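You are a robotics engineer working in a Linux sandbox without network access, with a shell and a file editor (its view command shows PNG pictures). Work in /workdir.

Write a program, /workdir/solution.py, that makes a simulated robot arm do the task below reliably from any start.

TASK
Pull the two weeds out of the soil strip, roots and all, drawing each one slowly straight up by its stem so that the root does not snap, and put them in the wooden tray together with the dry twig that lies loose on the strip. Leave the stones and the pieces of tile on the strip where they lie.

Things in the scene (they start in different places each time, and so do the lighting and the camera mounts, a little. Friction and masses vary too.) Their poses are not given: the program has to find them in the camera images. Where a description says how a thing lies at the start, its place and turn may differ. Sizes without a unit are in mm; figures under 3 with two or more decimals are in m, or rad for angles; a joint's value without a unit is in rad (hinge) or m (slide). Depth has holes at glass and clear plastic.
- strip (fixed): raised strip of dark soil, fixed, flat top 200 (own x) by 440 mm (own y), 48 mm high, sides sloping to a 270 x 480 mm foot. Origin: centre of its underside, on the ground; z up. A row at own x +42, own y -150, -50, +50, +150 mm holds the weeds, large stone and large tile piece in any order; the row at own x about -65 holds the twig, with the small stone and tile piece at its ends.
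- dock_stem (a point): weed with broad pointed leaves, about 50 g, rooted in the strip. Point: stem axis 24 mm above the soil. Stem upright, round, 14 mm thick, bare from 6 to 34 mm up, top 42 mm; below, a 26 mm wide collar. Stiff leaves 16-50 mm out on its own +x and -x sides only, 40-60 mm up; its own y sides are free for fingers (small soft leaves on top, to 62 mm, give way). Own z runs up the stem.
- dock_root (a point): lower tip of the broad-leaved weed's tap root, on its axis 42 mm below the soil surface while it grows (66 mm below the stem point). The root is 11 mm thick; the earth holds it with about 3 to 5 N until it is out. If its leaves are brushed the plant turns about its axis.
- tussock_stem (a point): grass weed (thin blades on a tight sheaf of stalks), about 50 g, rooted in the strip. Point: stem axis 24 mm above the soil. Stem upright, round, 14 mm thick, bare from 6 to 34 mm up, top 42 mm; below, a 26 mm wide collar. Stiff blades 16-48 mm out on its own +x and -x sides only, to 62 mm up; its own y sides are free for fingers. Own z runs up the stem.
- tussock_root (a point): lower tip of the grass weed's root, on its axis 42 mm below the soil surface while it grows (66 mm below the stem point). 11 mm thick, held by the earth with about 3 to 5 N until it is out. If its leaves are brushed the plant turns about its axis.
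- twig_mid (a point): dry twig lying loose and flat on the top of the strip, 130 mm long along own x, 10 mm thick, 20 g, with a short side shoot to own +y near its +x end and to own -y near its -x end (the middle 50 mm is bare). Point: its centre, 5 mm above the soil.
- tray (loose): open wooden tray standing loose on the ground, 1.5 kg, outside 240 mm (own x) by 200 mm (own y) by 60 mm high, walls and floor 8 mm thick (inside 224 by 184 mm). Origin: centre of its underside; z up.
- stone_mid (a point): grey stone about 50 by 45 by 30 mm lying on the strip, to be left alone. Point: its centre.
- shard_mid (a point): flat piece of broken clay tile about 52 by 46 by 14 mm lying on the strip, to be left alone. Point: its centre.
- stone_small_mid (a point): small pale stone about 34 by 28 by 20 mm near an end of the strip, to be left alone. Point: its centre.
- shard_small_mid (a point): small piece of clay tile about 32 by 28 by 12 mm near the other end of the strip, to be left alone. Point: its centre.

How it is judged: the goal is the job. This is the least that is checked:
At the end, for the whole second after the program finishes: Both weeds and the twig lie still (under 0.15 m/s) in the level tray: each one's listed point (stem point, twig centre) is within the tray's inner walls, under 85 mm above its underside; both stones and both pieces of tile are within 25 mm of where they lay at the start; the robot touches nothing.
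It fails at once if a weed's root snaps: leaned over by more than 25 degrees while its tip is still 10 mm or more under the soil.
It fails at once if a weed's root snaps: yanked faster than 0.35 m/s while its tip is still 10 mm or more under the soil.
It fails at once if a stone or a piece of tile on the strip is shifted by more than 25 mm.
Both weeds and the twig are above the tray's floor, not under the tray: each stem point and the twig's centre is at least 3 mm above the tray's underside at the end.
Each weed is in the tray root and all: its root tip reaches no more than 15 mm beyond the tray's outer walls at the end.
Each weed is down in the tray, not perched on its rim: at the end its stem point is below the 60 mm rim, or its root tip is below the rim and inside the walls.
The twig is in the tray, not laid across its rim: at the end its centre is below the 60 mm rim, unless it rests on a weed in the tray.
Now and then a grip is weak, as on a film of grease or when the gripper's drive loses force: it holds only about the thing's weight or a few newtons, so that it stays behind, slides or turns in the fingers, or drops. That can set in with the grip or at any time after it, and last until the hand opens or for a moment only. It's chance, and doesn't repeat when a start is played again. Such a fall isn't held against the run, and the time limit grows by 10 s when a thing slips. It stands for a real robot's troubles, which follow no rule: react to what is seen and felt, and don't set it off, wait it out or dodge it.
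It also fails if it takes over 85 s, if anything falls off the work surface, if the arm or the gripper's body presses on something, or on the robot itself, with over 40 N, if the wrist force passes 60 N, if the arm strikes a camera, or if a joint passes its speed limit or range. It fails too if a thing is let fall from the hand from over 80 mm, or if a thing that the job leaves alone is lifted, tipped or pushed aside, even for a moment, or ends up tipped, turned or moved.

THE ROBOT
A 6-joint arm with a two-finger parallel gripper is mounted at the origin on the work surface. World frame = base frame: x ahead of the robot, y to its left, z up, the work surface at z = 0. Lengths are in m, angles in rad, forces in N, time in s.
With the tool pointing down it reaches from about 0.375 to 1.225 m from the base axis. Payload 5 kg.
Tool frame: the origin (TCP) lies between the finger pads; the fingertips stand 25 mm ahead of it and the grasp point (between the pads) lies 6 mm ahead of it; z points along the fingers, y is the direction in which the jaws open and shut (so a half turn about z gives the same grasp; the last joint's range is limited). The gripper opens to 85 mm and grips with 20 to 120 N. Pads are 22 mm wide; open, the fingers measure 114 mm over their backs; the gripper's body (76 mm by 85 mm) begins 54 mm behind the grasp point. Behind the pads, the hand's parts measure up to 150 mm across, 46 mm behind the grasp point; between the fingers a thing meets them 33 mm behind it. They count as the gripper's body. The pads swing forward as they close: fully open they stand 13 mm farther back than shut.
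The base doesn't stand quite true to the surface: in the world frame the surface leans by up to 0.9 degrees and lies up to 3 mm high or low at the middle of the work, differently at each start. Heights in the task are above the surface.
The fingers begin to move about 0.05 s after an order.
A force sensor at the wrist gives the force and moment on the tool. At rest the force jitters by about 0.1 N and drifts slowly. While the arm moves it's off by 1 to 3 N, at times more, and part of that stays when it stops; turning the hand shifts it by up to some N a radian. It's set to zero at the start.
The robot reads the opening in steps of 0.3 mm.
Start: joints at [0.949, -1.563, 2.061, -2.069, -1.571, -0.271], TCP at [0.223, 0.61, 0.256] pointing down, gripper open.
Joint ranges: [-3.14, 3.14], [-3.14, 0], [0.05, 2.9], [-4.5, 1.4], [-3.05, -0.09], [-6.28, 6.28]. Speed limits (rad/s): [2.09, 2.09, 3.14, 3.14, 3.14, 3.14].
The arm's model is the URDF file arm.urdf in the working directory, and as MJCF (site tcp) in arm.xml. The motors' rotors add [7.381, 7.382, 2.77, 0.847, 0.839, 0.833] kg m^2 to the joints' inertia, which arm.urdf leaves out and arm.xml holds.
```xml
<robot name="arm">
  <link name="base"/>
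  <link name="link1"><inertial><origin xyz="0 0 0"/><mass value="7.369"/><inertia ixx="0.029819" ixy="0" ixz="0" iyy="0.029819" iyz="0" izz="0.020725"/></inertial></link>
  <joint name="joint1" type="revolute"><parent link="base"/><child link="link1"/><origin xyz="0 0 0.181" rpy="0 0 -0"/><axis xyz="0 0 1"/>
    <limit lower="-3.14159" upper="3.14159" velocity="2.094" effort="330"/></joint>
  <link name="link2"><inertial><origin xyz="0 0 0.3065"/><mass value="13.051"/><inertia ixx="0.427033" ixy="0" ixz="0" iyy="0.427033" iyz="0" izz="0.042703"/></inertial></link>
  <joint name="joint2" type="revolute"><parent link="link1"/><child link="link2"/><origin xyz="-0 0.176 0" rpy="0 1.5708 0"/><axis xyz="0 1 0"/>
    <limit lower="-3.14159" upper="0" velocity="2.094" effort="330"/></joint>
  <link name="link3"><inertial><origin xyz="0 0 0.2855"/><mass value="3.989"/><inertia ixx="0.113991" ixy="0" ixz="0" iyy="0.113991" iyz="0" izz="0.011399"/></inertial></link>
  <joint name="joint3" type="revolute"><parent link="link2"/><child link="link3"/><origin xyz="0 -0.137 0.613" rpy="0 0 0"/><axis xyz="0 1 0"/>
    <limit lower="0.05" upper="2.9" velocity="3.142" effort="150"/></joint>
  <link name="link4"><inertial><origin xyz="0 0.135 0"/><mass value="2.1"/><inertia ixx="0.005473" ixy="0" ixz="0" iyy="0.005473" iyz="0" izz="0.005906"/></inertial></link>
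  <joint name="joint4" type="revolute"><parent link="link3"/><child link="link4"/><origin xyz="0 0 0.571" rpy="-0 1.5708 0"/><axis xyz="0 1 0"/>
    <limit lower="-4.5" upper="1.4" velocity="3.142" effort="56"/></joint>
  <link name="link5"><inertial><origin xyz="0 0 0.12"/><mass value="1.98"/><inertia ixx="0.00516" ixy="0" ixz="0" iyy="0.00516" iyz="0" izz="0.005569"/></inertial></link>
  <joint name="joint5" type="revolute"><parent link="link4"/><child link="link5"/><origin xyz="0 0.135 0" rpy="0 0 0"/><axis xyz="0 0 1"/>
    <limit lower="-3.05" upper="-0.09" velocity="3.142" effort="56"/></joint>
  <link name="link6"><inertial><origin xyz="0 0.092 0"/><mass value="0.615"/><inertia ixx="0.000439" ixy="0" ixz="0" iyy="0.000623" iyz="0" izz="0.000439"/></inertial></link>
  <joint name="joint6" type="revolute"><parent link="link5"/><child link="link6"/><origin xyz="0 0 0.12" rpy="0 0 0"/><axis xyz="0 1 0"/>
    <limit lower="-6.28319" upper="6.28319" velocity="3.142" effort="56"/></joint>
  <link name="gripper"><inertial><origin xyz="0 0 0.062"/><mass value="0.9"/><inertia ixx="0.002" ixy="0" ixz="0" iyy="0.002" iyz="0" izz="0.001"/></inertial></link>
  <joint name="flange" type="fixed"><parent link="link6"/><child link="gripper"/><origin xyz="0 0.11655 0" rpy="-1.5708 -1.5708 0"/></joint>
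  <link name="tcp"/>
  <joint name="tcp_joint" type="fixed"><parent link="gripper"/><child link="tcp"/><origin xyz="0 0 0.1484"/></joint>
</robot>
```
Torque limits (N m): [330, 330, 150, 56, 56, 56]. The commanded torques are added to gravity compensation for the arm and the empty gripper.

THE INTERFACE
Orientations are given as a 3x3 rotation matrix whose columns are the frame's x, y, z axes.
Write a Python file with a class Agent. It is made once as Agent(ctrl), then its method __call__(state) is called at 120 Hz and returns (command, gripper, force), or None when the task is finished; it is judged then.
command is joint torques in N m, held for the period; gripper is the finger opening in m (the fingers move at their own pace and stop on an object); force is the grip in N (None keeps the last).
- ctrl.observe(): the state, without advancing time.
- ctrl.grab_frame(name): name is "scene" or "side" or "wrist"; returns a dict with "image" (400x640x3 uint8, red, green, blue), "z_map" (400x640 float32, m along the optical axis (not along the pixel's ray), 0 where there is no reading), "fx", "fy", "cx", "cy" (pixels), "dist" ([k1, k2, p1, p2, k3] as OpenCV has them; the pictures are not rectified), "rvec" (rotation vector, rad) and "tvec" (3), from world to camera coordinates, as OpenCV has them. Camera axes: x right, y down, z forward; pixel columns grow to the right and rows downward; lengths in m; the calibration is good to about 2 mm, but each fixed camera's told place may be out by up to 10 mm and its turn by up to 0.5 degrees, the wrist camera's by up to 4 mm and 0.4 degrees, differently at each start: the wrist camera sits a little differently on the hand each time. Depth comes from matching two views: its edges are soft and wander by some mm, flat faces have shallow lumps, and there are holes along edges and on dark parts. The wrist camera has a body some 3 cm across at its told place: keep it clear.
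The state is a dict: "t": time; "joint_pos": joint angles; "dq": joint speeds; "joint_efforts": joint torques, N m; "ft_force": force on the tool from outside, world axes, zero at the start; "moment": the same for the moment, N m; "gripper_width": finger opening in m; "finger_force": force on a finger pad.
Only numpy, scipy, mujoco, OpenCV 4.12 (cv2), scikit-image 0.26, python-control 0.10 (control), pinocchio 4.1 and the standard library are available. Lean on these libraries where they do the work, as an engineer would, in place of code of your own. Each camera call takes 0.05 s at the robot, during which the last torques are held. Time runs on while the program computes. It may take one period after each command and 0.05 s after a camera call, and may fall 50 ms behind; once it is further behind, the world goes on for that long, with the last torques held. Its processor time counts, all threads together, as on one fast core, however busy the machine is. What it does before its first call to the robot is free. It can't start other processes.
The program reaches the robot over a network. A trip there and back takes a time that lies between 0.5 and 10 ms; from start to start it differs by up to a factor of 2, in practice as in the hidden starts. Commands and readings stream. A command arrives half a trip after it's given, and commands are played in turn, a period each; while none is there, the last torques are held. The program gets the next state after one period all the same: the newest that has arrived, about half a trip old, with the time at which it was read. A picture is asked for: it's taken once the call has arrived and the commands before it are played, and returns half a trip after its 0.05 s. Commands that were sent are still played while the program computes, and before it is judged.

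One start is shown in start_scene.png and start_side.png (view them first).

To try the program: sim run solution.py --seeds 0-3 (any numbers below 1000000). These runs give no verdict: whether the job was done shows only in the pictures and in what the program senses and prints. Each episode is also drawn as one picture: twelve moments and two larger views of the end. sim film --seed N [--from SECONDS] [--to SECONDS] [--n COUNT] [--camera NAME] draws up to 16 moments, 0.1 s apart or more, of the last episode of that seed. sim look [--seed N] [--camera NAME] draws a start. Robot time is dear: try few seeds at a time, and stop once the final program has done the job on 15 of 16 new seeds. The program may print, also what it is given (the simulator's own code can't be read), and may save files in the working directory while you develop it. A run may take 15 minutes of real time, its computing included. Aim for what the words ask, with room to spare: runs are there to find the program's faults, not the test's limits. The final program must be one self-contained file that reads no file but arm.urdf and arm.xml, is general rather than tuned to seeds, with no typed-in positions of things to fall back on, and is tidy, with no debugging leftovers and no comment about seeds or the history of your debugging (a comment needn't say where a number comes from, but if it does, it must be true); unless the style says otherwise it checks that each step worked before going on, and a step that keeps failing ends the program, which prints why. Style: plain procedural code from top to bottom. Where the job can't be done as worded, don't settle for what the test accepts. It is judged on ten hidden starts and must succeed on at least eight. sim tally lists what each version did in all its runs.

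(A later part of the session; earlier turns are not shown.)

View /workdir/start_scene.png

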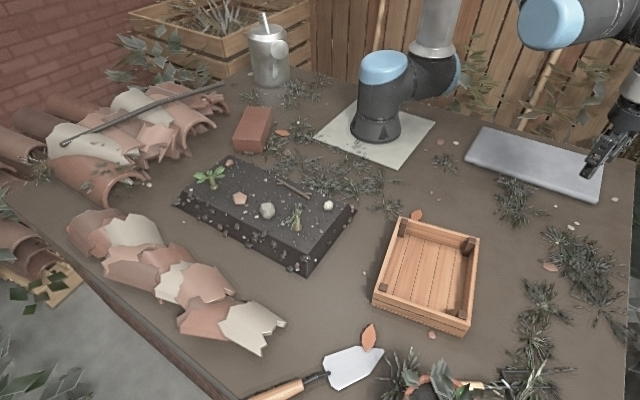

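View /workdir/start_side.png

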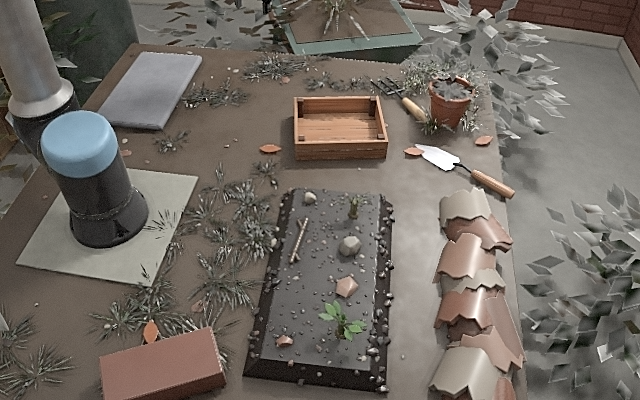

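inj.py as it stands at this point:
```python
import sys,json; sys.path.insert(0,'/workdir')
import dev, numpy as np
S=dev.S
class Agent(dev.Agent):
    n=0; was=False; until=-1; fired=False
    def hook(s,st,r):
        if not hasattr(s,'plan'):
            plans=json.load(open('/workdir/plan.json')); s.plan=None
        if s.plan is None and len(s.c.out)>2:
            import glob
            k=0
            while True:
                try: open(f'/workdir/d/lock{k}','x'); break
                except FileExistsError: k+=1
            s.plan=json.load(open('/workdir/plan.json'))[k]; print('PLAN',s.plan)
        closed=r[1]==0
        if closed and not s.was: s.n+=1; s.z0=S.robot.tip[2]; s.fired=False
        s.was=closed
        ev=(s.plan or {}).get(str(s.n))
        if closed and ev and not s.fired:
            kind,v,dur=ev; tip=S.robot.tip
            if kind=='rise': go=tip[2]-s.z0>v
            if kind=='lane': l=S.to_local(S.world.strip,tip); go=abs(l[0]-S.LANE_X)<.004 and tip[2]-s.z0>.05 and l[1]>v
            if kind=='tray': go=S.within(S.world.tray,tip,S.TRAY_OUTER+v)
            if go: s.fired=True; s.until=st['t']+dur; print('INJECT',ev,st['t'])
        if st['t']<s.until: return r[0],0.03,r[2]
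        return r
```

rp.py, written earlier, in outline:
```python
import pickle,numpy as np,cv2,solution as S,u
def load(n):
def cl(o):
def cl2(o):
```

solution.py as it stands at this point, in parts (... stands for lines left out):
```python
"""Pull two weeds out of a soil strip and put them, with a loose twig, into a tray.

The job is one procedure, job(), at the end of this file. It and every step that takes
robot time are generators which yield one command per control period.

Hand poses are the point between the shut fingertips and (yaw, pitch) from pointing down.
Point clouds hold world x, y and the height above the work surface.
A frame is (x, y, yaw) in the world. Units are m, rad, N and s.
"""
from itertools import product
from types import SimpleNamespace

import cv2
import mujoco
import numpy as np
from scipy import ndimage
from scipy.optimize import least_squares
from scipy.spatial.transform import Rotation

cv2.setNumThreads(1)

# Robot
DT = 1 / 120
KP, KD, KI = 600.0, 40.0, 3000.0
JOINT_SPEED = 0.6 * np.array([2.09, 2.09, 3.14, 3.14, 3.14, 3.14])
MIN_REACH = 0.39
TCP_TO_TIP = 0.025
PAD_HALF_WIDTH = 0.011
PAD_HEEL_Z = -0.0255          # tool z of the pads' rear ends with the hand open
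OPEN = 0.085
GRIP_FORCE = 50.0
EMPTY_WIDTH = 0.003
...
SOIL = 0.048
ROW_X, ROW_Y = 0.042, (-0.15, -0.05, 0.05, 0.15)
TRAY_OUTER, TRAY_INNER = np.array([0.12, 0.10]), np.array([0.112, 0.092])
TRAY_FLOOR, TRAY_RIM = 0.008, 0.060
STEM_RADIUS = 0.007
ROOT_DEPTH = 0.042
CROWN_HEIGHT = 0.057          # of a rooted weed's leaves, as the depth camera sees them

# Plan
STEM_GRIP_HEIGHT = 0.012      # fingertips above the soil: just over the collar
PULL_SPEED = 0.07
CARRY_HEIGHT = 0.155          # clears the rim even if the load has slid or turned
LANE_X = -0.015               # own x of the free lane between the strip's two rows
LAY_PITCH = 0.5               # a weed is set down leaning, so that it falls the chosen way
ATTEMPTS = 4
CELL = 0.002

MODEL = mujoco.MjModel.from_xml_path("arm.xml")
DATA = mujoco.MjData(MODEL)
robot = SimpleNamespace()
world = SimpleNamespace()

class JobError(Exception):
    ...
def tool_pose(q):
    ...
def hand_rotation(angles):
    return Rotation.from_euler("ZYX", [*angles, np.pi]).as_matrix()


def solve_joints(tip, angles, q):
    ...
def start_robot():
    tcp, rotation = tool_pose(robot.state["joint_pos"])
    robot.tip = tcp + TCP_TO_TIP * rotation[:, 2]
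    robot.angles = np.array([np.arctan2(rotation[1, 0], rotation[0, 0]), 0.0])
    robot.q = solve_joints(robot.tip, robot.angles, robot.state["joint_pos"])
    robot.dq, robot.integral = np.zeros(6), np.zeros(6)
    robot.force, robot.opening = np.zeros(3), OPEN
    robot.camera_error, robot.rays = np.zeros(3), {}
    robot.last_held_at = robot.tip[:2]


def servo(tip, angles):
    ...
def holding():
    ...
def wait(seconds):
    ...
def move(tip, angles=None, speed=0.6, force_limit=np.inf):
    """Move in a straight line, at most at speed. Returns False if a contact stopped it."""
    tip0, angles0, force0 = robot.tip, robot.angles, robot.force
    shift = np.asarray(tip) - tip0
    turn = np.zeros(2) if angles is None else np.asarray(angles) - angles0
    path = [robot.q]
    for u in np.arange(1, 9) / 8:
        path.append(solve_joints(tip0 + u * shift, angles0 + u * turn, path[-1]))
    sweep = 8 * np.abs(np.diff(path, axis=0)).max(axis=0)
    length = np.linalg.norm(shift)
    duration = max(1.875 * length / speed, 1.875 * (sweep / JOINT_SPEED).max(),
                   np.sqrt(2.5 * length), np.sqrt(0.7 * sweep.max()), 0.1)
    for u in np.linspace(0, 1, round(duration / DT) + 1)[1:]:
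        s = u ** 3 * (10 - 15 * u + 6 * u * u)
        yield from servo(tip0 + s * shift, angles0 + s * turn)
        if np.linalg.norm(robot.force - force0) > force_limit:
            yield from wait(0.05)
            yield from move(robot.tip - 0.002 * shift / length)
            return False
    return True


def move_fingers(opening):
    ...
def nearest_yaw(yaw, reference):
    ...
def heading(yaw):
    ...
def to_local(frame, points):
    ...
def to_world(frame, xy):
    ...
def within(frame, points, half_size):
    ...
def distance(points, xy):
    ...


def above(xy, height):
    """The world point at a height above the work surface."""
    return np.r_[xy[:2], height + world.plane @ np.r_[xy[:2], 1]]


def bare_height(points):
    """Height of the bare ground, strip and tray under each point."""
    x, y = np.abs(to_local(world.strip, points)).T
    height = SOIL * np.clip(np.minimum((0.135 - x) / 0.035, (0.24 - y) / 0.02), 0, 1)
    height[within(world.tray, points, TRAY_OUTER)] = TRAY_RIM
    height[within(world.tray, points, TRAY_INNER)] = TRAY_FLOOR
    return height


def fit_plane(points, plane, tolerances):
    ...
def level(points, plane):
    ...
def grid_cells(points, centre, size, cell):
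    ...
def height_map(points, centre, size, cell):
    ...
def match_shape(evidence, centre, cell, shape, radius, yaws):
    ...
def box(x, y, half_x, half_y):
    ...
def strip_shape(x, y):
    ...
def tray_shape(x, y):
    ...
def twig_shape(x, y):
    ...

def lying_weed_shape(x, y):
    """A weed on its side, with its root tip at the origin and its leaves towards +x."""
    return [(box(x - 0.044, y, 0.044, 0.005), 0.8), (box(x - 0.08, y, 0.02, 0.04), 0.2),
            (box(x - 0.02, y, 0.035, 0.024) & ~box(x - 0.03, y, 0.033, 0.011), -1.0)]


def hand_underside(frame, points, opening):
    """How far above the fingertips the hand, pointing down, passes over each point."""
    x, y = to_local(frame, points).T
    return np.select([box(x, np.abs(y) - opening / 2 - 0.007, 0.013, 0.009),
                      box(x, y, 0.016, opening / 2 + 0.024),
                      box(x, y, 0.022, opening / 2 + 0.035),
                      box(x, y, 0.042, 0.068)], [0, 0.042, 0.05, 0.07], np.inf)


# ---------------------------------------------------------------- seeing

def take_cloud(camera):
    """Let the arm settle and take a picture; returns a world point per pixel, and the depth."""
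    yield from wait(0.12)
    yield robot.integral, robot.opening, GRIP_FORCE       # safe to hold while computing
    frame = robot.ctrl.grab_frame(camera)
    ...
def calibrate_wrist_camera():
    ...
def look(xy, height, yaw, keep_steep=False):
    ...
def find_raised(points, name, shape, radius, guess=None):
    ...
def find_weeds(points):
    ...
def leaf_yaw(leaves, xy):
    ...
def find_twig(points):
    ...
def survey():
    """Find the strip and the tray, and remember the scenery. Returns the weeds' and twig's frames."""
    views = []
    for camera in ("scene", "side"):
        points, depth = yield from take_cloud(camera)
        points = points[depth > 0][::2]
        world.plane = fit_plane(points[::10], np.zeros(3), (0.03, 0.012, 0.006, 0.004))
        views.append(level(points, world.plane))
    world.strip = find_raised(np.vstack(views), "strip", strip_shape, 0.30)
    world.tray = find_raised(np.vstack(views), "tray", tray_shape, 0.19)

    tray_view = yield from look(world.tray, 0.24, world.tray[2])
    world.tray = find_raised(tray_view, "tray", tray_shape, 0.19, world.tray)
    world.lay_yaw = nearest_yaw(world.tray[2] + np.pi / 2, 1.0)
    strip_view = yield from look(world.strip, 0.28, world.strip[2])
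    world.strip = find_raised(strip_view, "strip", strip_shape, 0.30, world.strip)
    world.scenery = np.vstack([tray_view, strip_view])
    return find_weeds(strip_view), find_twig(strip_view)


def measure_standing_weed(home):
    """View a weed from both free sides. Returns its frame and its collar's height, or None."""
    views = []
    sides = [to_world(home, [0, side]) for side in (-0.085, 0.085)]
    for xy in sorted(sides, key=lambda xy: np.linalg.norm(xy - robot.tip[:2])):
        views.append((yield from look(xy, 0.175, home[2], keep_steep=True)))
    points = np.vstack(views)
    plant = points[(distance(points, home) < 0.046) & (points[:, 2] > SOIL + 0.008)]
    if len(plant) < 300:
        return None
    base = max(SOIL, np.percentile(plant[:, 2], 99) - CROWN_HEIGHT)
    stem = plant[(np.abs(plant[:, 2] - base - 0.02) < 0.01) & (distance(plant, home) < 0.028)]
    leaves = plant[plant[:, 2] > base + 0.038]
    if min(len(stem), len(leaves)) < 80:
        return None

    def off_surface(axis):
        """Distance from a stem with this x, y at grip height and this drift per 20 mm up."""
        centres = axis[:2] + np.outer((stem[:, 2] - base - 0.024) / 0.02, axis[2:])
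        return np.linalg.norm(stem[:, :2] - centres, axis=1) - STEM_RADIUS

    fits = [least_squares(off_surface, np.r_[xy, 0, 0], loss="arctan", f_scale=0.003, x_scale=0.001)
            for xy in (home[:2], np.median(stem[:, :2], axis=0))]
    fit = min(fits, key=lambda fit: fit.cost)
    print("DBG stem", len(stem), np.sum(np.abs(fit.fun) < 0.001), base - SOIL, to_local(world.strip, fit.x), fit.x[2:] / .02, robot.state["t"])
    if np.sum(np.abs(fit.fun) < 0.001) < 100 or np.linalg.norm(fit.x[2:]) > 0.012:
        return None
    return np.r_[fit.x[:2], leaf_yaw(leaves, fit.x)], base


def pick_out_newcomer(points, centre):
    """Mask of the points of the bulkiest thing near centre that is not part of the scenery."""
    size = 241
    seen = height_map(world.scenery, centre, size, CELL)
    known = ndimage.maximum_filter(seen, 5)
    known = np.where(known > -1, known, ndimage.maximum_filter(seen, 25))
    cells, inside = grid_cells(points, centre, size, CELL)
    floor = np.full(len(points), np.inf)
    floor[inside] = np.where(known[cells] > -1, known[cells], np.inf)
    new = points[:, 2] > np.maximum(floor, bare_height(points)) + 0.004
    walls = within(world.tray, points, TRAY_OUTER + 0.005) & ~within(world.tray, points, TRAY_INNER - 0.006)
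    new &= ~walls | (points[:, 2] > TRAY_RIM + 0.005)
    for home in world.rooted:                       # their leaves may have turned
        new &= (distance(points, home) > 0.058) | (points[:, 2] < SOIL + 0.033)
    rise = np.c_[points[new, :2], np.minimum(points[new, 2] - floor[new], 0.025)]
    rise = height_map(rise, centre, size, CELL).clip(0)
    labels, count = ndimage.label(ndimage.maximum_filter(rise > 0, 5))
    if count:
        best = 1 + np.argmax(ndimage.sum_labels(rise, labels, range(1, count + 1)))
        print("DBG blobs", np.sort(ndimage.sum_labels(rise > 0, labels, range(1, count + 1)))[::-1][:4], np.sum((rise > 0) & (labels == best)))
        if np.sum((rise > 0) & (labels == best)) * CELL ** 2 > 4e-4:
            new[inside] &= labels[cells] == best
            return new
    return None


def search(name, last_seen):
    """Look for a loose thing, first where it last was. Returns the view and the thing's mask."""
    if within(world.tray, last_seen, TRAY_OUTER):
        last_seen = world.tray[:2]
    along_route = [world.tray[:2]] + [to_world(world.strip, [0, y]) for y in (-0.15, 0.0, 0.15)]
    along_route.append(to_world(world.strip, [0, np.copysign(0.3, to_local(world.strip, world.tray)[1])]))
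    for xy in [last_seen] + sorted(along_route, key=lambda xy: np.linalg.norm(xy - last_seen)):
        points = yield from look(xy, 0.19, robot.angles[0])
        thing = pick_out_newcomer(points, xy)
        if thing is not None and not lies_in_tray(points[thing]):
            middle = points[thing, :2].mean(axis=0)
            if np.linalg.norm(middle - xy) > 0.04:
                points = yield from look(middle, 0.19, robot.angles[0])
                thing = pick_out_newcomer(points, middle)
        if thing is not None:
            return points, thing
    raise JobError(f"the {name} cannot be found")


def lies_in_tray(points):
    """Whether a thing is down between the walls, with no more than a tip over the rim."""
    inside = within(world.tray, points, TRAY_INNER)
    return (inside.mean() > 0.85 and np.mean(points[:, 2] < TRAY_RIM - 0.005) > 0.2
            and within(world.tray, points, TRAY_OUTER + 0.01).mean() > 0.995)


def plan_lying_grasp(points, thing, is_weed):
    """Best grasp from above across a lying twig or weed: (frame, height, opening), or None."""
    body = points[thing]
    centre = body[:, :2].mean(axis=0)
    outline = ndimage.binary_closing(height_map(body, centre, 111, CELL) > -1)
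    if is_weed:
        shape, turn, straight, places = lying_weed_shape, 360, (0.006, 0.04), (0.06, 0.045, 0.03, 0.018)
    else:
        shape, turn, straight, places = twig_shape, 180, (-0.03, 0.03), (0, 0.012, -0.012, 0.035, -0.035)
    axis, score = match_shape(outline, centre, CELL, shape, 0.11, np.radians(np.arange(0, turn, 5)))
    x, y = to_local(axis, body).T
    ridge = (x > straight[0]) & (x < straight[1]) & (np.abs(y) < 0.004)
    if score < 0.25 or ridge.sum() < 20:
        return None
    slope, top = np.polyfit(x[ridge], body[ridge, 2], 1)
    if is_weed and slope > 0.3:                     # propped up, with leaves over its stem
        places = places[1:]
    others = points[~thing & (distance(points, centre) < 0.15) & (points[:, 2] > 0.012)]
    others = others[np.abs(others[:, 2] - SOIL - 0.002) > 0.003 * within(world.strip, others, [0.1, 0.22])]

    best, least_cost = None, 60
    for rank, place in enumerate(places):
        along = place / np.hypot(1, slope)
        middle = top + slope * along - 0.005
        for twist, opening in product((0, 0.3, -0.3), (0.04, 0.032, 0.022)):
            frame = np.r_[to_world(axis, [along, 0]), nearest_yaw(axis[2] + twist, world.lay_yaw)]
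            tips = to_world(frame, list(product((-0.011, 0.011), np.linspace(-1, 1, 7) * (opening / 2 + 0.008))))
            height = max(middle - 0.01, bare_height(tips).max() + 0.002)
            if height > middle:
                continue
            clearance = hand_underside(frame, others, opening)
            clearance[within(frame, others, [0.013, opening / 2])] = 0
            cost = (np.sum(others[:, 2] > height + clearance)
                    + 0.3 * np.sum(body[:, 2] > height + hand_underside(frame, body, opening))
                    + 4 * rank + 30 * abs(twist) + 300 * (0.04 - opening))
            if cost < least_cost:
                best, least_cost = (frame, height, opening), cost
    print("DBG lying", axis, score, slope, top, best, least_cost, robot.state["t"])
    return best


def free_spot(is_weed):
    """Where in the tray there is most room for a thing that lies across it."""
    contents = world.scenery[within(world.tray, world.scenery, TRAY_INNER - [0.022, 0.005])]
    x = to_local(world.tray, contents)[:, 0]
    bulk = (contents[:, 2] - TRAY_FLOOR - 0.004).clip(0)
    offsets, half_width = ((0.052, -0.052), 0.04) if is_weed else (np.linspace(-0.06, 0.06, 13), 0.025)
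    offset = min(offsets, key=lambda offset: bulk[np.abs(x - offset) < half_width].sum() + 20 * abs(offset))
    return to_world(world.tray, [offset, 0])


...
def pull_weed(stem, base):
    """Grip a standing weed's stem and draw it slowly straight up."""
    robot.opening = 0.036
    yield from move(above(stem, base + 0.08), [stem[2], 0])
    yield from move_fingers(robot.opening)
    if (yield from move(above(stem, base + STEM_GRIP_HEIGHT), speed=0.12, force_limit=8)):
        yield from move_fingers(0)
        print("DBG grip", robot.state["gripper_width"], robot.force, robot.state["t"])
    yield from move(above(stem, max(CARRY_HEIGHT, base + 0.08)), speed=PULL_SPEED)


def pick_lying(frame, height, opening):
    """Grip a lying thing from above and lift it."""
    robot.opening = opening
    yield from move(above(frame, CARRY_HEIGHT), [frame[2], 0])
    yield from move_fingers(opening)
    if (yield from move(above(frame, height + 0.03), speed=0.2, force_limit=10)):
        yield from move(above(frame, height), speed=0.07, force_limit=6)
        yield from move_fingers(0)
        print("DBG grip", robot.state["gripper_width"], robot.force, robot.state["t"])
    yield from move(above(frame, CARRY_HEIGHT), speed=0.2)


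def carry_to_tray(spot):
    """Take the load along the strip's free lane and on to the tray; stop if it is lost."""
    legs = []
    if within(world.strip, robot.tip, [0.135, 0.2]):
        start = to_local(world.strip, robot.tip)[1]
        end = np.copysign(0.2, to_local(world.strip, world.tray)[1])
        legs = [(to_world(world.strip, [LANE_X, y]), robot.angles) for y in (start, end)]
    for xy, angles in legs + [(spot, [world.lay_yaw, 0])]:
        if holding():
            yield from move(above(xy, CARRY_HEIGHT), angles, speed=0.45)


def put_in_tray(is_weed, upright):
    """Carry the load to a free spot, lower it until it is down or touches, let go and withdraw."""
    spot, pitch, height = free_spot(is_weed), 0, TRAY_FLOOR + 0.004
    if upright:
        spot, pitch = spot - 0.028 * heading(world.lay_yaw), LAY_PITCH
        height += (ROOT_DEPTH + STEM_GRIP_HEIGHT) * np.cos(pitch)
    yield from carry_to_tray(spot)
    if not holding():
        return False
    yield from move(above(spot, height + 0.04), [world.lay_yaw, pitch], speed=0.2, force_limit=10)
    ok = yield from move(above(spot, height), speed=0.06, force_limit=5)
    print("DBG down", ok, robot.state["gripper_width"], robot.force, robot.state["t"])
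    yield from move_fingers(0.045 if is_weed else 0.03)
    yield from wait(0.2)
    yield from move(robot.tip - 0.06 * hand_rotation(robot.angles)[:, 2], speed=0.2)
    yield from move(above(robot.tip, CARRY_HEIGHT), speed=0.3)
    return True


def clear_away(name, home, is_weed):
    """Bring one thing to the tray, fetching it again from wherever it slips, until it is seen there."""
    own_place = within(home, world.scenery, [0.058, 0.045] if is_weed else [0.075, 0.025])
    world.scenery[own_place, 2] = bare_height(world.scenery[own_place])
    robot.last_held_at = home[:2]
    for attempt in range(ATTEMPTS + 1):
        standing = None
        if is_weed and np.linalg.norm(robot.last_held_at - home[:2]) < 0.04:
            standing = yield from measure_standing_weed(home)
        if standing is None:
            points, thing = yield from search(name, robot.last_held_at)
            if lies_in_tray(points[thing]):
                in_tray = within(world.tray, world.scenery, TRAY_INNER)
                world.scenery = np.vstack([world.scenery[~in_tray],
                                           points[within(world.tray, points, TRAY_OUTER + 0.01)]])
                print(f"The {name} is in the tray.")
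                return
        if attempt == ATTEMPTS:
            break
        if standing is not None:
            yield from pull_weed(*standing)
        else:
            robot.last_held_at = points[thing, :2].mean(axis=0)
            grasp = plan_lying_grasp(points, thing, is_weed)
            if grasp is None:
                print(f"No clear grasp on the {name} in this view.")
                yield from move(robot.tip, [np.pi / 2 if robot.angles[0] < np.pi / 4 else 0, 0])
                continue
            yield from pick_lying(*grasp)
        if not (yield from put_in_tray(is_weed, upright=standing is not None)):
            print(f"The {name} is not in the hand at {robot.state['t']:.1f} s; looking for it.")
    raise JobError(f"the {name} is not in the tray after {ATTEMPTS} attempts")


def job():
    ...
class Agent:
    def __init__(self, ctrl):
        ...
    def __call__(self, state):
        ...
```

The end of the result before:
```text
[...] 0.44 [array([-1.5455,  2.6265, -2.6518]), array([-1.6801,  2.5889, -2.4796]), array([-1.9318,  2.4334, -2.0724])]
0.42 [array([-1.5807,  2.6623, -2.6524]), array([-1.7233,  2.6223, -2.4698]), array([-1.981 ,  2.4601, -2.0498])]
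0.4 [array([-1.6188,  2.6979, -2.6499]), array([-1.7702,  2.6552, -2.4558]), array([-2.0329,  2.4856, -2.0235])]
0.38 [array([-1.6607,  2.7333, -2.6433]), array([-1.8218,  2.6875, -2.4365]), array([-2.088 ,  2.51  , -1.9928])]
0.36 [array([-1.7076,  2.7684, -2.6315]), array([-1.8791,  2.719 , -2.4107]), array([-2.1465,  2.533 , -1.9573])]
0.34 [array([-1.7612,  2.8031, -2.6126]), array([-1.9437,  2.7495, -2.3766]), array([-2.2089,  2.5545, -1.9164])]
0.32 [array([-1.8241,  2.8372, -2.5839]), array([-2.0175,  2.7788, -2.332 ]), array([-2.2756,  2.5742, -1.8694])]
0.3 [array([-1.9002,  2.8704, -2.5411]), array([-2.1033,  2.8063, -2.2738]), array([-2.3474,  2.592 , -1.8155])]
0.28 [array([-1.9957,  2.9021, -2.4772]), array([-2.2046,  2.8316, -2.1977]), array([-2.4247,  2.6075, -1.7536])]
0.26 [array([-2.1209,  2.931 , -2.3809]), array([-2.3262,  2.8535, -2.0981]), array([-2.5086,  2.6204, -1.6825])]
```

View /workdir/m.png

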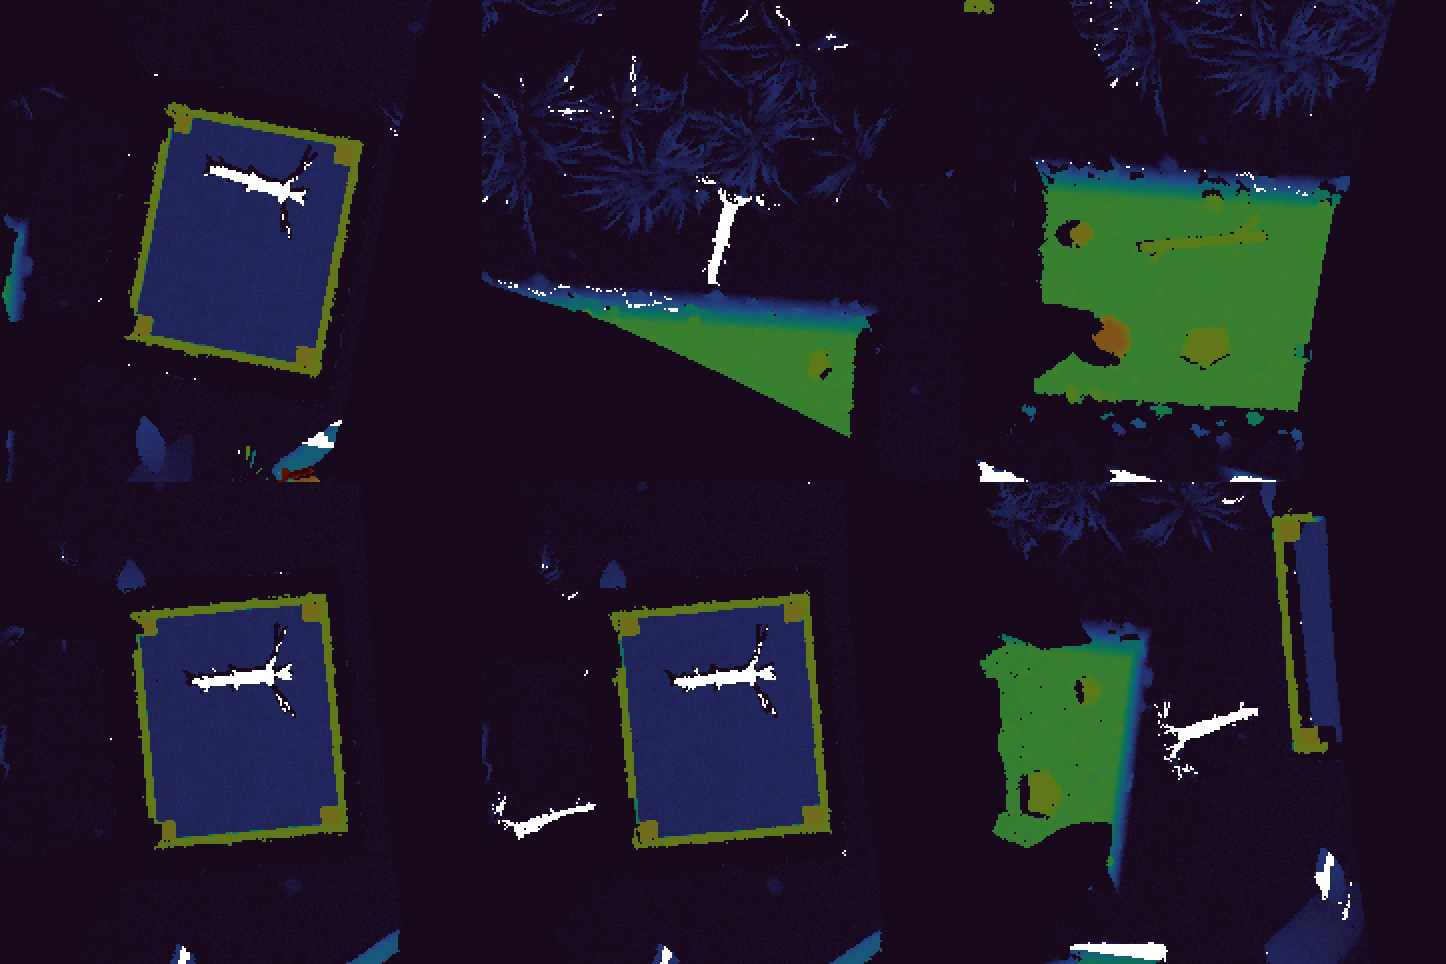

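```bash
cd /workdir; python3 - <<'E'
s=open('solution.py').read()
def rep(a,b):
    global s
    assert s.count(a)==1,a
    s=s.replace(a,b)
rep('''    known = np.where(known > -1, known, ndimage.maximum_filter(seen, 25))
    cells, inside = grid_cells(points, centre, size, CELL)
    floor = np.full(len(points), np.inf)
    floor[inside] = np.where(known[cells] > -1, known[cells], np.inf)
''','''    nearby = ndimage.maximum_filter(seen, 25)
    known = np.where(known > -1, known, nearby)     # fill the shadows of the earlier views
    known[~ndimage.minimum_filter(nearby > -1, 31)] = np.inf    # nothing is new beyond them
    cells, inside = grid_cells(points, centre, size, CELL)
    floor = np.full(len(points), np.inf)
    floor[inside] = known[cells]
''')
rep('''    strip_view = yield from look(world.strip, 0.28, world.strip[2])
''','''    views = []
    for x in (-0.06, 0.06):
        views.append((yield from look(to_world(world.strip, [x, 0]), 0.28, world.strip[2])))
    strip_view = np.vstack(views)
''')
rep("MIN_REACH = 0.39","MIN_REACH = 0.36")
rep("score < 0.25 or","score < 0.3 or")
rep("nearest_yaw(axis[2] + twist, world.lay_yaw)","nearest_yaw(axis[2] + twist, MID_YAW)")
rep("np.pi / 2, 1.0)","np.pi / 2, MID_YAW)")
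rep("ATTEMPTS = 4\n","MID_YAW = 1.0                 # middle of the half turn of hand yaws that is used\nATTEMPTS = 4\n")
rep("if height > middle:","if height > middle or np.linalg.norm(frame[:2]) < MIN_REACH:")
rep('''        yield from move(above(frame, height), speed=0.07, force_limit=6)
        yield from move_fingers(0)
''','''        yield from move(above(frame, height), speed=0.07, force_limit=6)
    if robot.tip[2] < above(frame, height + 0.005)[2]:
        yield from move_fingers(0)
''')
rep('''    legs = []
    if within(world.strip, robot.tip, [0.135, 0.2]):
        start = to_local(world.strip, robot.tip)[1]
        end = np.copysign(0.2, to_local(world.strip, world.tray)[1])
        legs = [(to_world(world.strip, [LANE_X, y]), robot.angles) for y in (start, end)]
    for xy, angles in legs + [(spot, [world.lay_yaw, 0])]:
        if holding():
            yield from move(above(xy, CARRY_HEIGHT), angles, speed=0.45)
''','''    legs = []
    if within(world.strip, robot.tip, [0.135, 0.2]):
        legs = [(to_world(world.strip, [LANE_X, to_local(world.strip, robot.tip)[1]]), None, 0.14),
                (to_world(world.strip, [LANE_X, 0.2 * tray_end()]), None, 0.4)]
    for xy, angles, speed in legs + [(spot, [world.lay_yaw, 0], 0.4)]:
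        if holding():
            yield from move(above(xy, CARRY_HEIGHT), angles, speed)
''')
rep('''    along_route = [world.tray[:2]] + [to_world(world.strip, [0, y]) for y in (-0.15, 0.0, 0.15)]
    along_route.append(to_world(world.strip, [0, np.copysign(0.3, to_local(world.strip, world.tray)[1])]))
    for xy in [last_seen] + sorted(along_route, key=lambda xy: np.linalg.norm(xy - last_seen)):
''','''    stations = [world.tray[:2]] + [to_world(world.strip, [x, y * tray_end()])
                                   for x, y in product((-0.08, 0.08), (-0.12, 0.1, 0.32))]
    for xy in [last_seen] + sorted(stations, key=lambda xy: np.linalg.norm(xy - last_seen)):
''')
rep('''def bare_height(points):''','''def tray_end():
    """Sign of the strip's own y at the end nearer to the tray."""
    return np.sign(to_local(world.strip, world.tray)[1])


def bare_height(points):''')
rep('''            grasp = plan_lying_grasp(points, thing, is_weed)
''','''            may_be_rooted = (is_weed and np.linalg.norm(robot.last_held_at - home[:2]) < 0.02
                             and np.median(points[thing, 2]) > SOIL + 0.038)
            grasp = None if may_be_rooted else plan_lying_grasp(points, thing, is_weed)
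''')
open('solution.py','w').write(s)
E
cat > plan.json <<'E'
[{"1":["tray",0.025,0.3]},{"2":["lane",0.0,0.3],"4":["lane",0.15,0.3]},{"1":["rise",0.045,1.0],"4":["tray",0.03,0.3]}]
E
rm -f d/lock* d/r_*; sim run inj.py --seeds 6-8
```

```text
seed 6: ran (41.7 s, 0.62 s of it while the program computed)
  peaks (forces smoothed over 0.04 s; joint_speed as a share of its limit): {'wrist_N': 3.68, 'joint_speed': 0.6}
  printed:
    PLAN {'1': ['tray', 0.025, 0.3]}
    DBG twig [ 0.474  -0.093   1.5359] 0.8534902334213257
    DBG stem 732 284 0.0 [0.0429 0.1517] [0.0391 0.012 ] 5.9833
    DBG grip 0.012328 [-0.0825 -0.5121  0.3284] 8.1583
    INJECT ['tray', 0.025, 0.3] 12.575
    The first weed is not in the hand at 13.2 s; looking for it.
    DBG blobs [275.  22.   1.   1.] 275
    The first weed is in the tray.
    DBG stem 676 282 0.0004332400974565373 [0.043 0.052] [-0.0057 -0.0142] 15.9833
    DBG grip 0.012328 [-0.0008 -1.1939 -0.2632] 18.1667
    DBG down True 0.012328 [-0.3908  0.1815 -0.0283] 25.2833
    DBG blobs [313.  24.   4.] 313
    The second weed is in the tray.
    DBG blobs [376.   4.   1.] 376
    DBG lying [ 0.4749 -0.0936  1.5708] 0.8400883674621582 0.0069446215204942464 0.057059353541858995 (array([ 0.4749, -0.0936,  1.5708]), np.float64(0.05), 0.04) 0.0 29.3
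    DBG grip 0.007504 [-0.8228  0.1496  1.8656] 31.9667
    DBG down True 0.007504 [ 0.0513  0.0556 -0.0825] 38.1667
    DBG blobs [367.  24.   4.   1.] 367
    The twig is in the tray.
    /workdir/d/r_139.pkl 14
seed 7: ran (48.49 s, 0.62 s of it while the program computed)
  peaks (forces smoothed over 0.04 s; joint_speed as a share of its limit): {'wrist_N': 3.89, 'joint_speed': 0.6}
  printed:
    PLAN {'1': ['rise', 0.045, 1.0], '4': ['tray', 0.03, 0.3]}
    DBG twig [ 0.477  -0.101   1.4661] 0.8248400092124939
    DBG stem 719 283 0.0 [ 0.042  -0.0496] [ 0.0032 -0.0345] 5.725
    DBG grip 0.012596 [-0.2034 -0.177   0.4089] 7.9083
    INJECT ['rise', 0.045, 1.0] 9.1417
    The first weed is not in the hand at 10.4 s; looking for it.
    DBG stem 775 284 0.0 [ 0.0426 -0.0493] [ 0.0535 -0.0205] 11.8833
    DBG grip 0.012596 [-0.125  -0.5909  0.2235] 14.0583
    DBG down True 0.012596 [-0.0593  0.1872 -0.6599] 21.6333
    DBG blobs [359.   2.   2.] 359
    The first weed is in the tray.
    DBG stem 619 266 0.000468054122087648 [ 0.0424 -0.1498] [ 0.0262 -0.0061] 26.3417
    DBG grip 0.012328 [-0.1082 -0.3606  0.3444] 28.525
    DBG down False 0.012328 [0.0598 0.0406 0.6588] 36.1083
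    DBG blobs [311.   2.   1.   1.] 311
    The second weed is in the tray.
    DBG blobs [377.  23.   1.   1.] 377
    DBG lying [ 0.4773 -0.1     1.4835] 0.8025310039520264 0.0019215695266981492 0.057108836149690076 (array([ 0.4773, -0.1   ,  1.4835]), np.float64(0.05), 0.022) 5.4 40.0667
    DBG grip 0.007504 [-0.8937  0.3007  3.4834] 42.65
    INJECT ['tray', 0.03, 0.3] 45.9583
    The twig is not in the hand at 46.6 s; looking for it.
    DBG blobs [346.   2.   2.] 346
    The twig is in the tray.
    /workdir/d/r_5489.pkl 16
seed 8: ran (56.48 s, 1.04 s of it while the program computed)
  peaks (forces smoothed over 0.04 s; joint_speed as a share of its limit): {'wrist_N': 3.79, 'joint_speed': 0.6}
  printed:
    PLAN {'2': ['lane', 0.0, 0.3], '4': ['lane', 0.15, 0.3]}
    DBG twig [ 0.467  -0.069   1.5359] 0.8737849593162537
    DBG stem 585 256 0.0003587543215151853 [ 0.0424 -0.0481] [ 0.0392 -0.0063] 5.7667
    DBG grip 0.012328 [-0.0859  1.4538  0.7133] 7.95
    DBG down True 0.012328 [0.3082 0.4566 0.0769] 15.325
    DBG blobs [307.   4.   2.   2.] 307
    The first weed is in the tray.
    DBG stem 731 265 0.0 [ 0.0439 -0.1481] [ 0.0436 -0.0122] 19.9917
    DBG grip 0.012328 [-0.1745  1.1555  0.5929] 22.175
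    INJECT ['lane', 0.0, 0.3] 26.2583
    The second weed is not in the hand at 27.1 s; looking for it.
    DBG blobs [317.   4.   1.   1.] 317
    DBG lying [0.5137 0.0558 1.7453] 0.762620747089386 -0.005750812598477927 0.06510866849837452 (array([0.5033, 0.1149, 1.7453]), np.float64(0.05), 0.032) 2.4 27.625
    DBG grip 0.012060000000000001 [0.2869 0.0548 2.294 ] 31.9417
    DBG down True 0.011792 [ 0.0463  0.0546 -0.669 ] 36.5667
    DBG blobs [334.   4.   2.   2.] 334
    The second weed is in the tray.
    DBG blobs [390.   2.   2.   1.] 390
    DBG lying [ 0.4661 -0.0685  1.5708] 0.8115565180778503 -0.00562623723852858 0.05688539009890796 (array([ 0.4661, -0.0685,  1.5708]), np.float64(0.05), 0.04) 0.0 40.5917
    DBG grip 0.007504 [0.3556 0.4874 2.5273] 43.2583
    INJECT ['lane', 0.15, 0.3] 45.6583
    The twig is not in the hand at 47.1 s; looking for it.
    DBG blobs [340.  16.   8.   4.] 340
    DBG blobs [328.  13.  12.   7.] 328
    DBG lying [0.4859 0.2353 2.7925] 0.7716349959373474 -0.006106903137183637 0.0092718333814752 None 60 48.5667
    No clear grasp on the twig in this view.
    DBG blobs [324.  14.   8.   6.] 324
    DBG lying [0.4823 0.2347 2.7925] 0.7776485085487366 -0.0007682085315902319 0.009318853019757007 None 60 50.625
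    No clear grasp on the twig in this view.
    DBG blobs [333.  15.  10.   7.] 333
    DBG lying [0.4863 0.2355 2.7925] 0.7685768604278564 -0.007651022966080911 0.009068875443945077 None 60 52.8667
    No clear grasp on the twig in this view.
    DBG blobs [325.  15.   9.   9.] 325
    Stopped: the twig is not in the tray after 4 attempts
    /workdir/d/r_7772.pkl 19
seed 6 drawn, picture: /workdir/pics/film_15_6.png
seed 7 drawn, picture: /workdir/pics/film_15_7.png
seed 8 drawn, picture: /workdir/pics/film_15_8.png
3 run
```

View /workdir/pics/film_15_8.png

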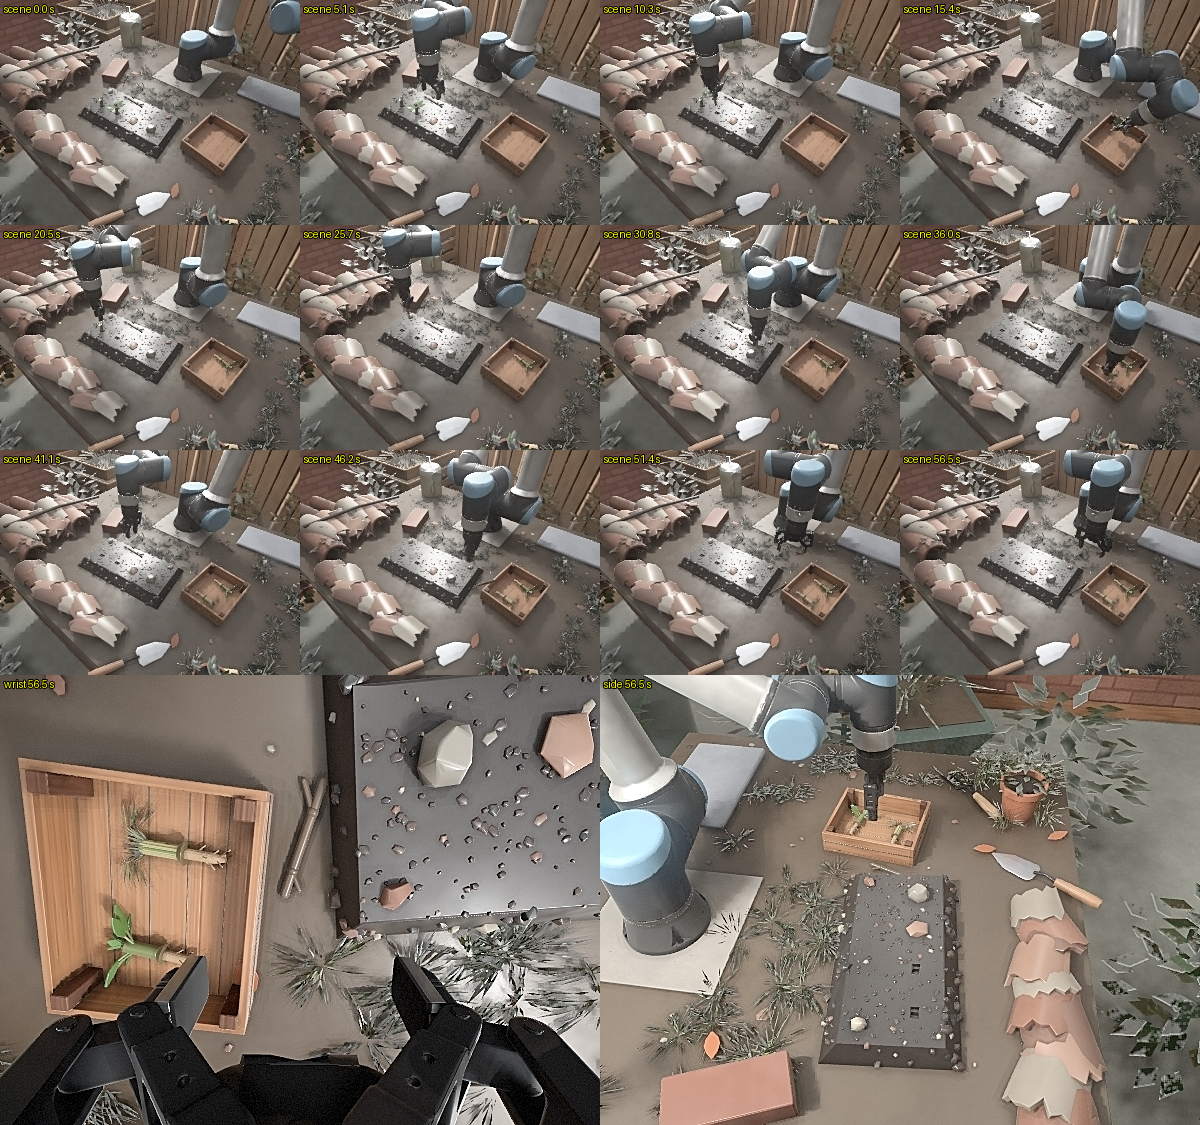

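```bash
cd /workdir; cp solution.py v2.py; python3 - <<'E'
s=open('solution.py').read()
def rep(a,b):
    global s
    assert s.count(a)==1,a
    s=s.replace(a,b)
rep("(yaw, pitch) from pointing down","(yaw, pitch, roll) from pointing down")
rep('"ZYX", [*angles, np.pi])','"ZYX", np.add(angles, [0, 0, np.pi]))')
rep("rotation[0, 0]), 0.0])","rotation[0, 0]), 0, 0])")
rep("np.zeros(2) if angles","np.zeros(3) if angles")
rep("[yaw, 0])","[yaw, 0, 0])")
rep("[stem[2], 0])","[stem[2], 0, 0])")
rep("[world.lay_yaw, 0], 0.4","[world.lay_yaw, 0, 0], 0.4")
rep("[world.lay_yaw, pitch]","[world.lay_yaw, pitch, 0]")
rep("else 0, 0])","else 0, 0, 0])")
a=s.index("def hand_underside"); b=s.index("# ---------------------------------------------------------------- seeing")
s=s[:a]+'''def count_in_way(points, tip, angles, opening, between_pads):
    """How many points the hand would meet as it advances along its fingers to a pose."""
    x, y, z = ((points - tip) @ hand_rotation(angles)).T
    y = np.abs(y) - opening / 2
    fingers = (np.abs(x) < 0.013) & (y < 0.016) & (between_pads | (y > -0.002))
    links = (np.abs(x) < 0.016) & (y < 0.024)
    knuckles = (np.abs(x) < 0.022) & (y < 0.035)
    housing = box(x, y + opening / 2, 0.042, 0.068)
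    return np.sum(-z > np.select([fingers, links, knuckles, housing], [0, 0.042, 0.05, 0.07], np.inf))


'''+s[b:]
a=s.index("def plan_lying_grasp"); b=s.index("def free_spot")
s=s[:a]+'''def plan_lying_grasp(points, thing, is_weed):
    """Best clear grasp across a lying twig or weed: (tip, angles, opening), or None."""
    body = points[thing]
    centre = body[:, :2].mean(axis=0)
    outline = ndimage.binary_closing(height_map(body, centre, 111, CELL) > -1)
    shape, turn, straight = (lying_weed_shape, 360, 0.022) if is_weed else (twig_shape, 180, 0)
    axis, score = match_shape(outline, centre, CELL, shape, 0.11, np.radians(np.arange(0, turn, 5)))
    x, y = to_local(axis, body).T
    ridge = box(x - straight, y, 0.018, 0.004)
    if score < 0.3 or ridge.sum() < 20:
        return None
    slope, top = np.polyfit(x[ridge], body[ridge, 2], 1)
    places = WEED_HOLDS if is_weed else TWIG_HOLDS
    if is_weed and slope > 0.3:                     # propped up, with leaves over its stem
        places = places[1:]
    others = points[~thing & (distance(points, centre) < 0.15) & (points[:, 2] > 0.012)]
    others = others[~within(world.strip, others, [0.1, 0.22]) | (others[:, 2] > SOIL + 0.005)]

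    best, least_cost = None, 60
    for roll, twist, (rank, place), opening in product(
            (0, 0.25, -0.25), (0, 0.35, -0.35), enumerate(places), (0.04, 0.028, 0.02)):
        cost = 80 * abs(roll) + 25 * abs(twist) + 3 * rank + 300 * (0.04 - opening)
        along = place / np.hypot(1, slope)
        frame = np.r_[to_world(axis, [along, 0]), nearest_yaw(axis[2] + twist, MID_YAW)]
        if cost >= least_cost or np.linalg.norm(frame[:2]) < MIN_REACH:
            continue
        soles = np.array(list(product((-0.011, 0.011), np.linspace(-1, 1, 7) * (opening / 2 + 0.006))))
        lowest = np.max(bare_height(to_world(frame, soles)) - soles[:, 1] * np.sin(roll))
        middle = top + slope * along - 0.004
        height = max(middle - 0.011, lowest + (0.001 if roll else 0.002))
        if height > middle:
            continue
        grasp = np.r_[frame[:2], height], [frame[2], 0, roll], opening
        cost += count_in_way(others, *grasp, True) + 0.3 * count_in_way(body, *grasp, False)
        if cost < least_cost:
            best, least_cost = (above(frame, height), *grasp[1:]), cost
    print("DBG lying", axis, score, slope, top, best, least_cost, robot.state["t"])
    return best


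'''+s[b:]
a=s.index("def pick_lying"); b=s.index("def carry_to_tray")
s=s[:a]+'''def pick_lying(tip, angles, opening):
    """Advance along the fingers onto a lying thing, grip it and lift it."""
    back = -hand_rotation(angles)[:, 2]
    clear = tip + back * (above(tip, CARRY_HEIGHT)[2] - tip[2]) / back[2]
    robot.opening = opening
    yield from move(clear, angles)
    yield from move_fingers(opening)
    if (yield from move(tip + 0.03 * back, speed=0.2, force_limit=10)):
        yield from move(tip, speed=0.07, force_limit=6)
    if np.linalg.norm(robot.tip - tip) < 0.005:
        yield from move_fingers(0)
        print("DBG grip", robot.state["gripper_width"], robot.force, robot.state["t"])
    yield from move(clear, speed=0.2)


'''+s[b:]
rep("ATTEMPTS = 4\n","""WEED_HOLDS = (0.06, 0.045, 0.03, 0.018)     # on a lying weed, from the root tip, best first
TWIG_HOLDS = (0, 0.012, -0.012, 0.03, -0.03, 0.057, -0.057)
ATTEMPTS = 4
""")
open('solution.py','w').write(s)
E
cat > t4.py <<'E'
from rp import *
import time
out,log=load(7772); S.robot.state={'t':0}; S.world.rooted=[]
print(S.hand_rotation([0,0,.25])@[0,-1,0])
ims=[]
for i in (15,16,17):
    p=cl2(out[i]); c=np.array([.485,.235]); th=S.pick_out_newcomer(p,c); t=time.time(); g=S.plan_lying_grasp(p,th,False); print(time.time()-t)
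    b=p[th]; print(np.percentile(S.to_local(S.world.tray,b)[:,1]+.1,[2,50,98]),np.percentile(S.to_local(S.world.strip,b)[:,1]-.24,[2,50,98]))
    ims.append(draw(p,th,g and (np.r_[g[0][:2],g[1][0]],0,g[2]),c))
cv2.imwrite('m.png',np.hstack(ims))
E
python3 t4.py
```

View /workdir/m.png

```text
[0.     0.9689 0.2474]
DBG blobs [329.  15.   9.   8.] 329
DBG lying [0.4862 0.2352 2.7925] 0.7691473960876465 0.0030427645166030484 0.009223231080060098 (array([0.458 , 0.2455, 0.0048]), [np.float64(-0.34906585039886595), 0, 0.25], 0.02) 40.2 0
0.09049820899963379
[-0.0427 -0.0307 -0.0187] [0.0099 0.0334 0.0553]
DBG blobs [330.  14.  10.   4.] 330
DBG lying [0.4821 0.2347 2.7925] 0.7691473960876465 0.0009638287868345726 0.009180897495905942 (array([0.4539, 0.245 , 0.005 ]), [np.float64(-0.34906585039886595), 0, 0.25], 0.02) 38.9 0
0.08879327774047852
[-0.0442 -0.0326 -0.0208] [0.0089 0.029  0.053 ]
DBG blobs [335.  16.   8.   5.] 335
DBG lying [0.4864 0.2355 2.7925] 0.7648455500602722 -0.003024646829601549 0.009096240411267198 (array([0.4582, 0.2458, 0.0048]), [np.float64(-0.34906585039886595), 0, 0.25], 0.02) 35.6 0
0.08622455596923828
[-0.0419 -0.0304 -0.0189] [0.0109 0.0333 0.055 ]
```

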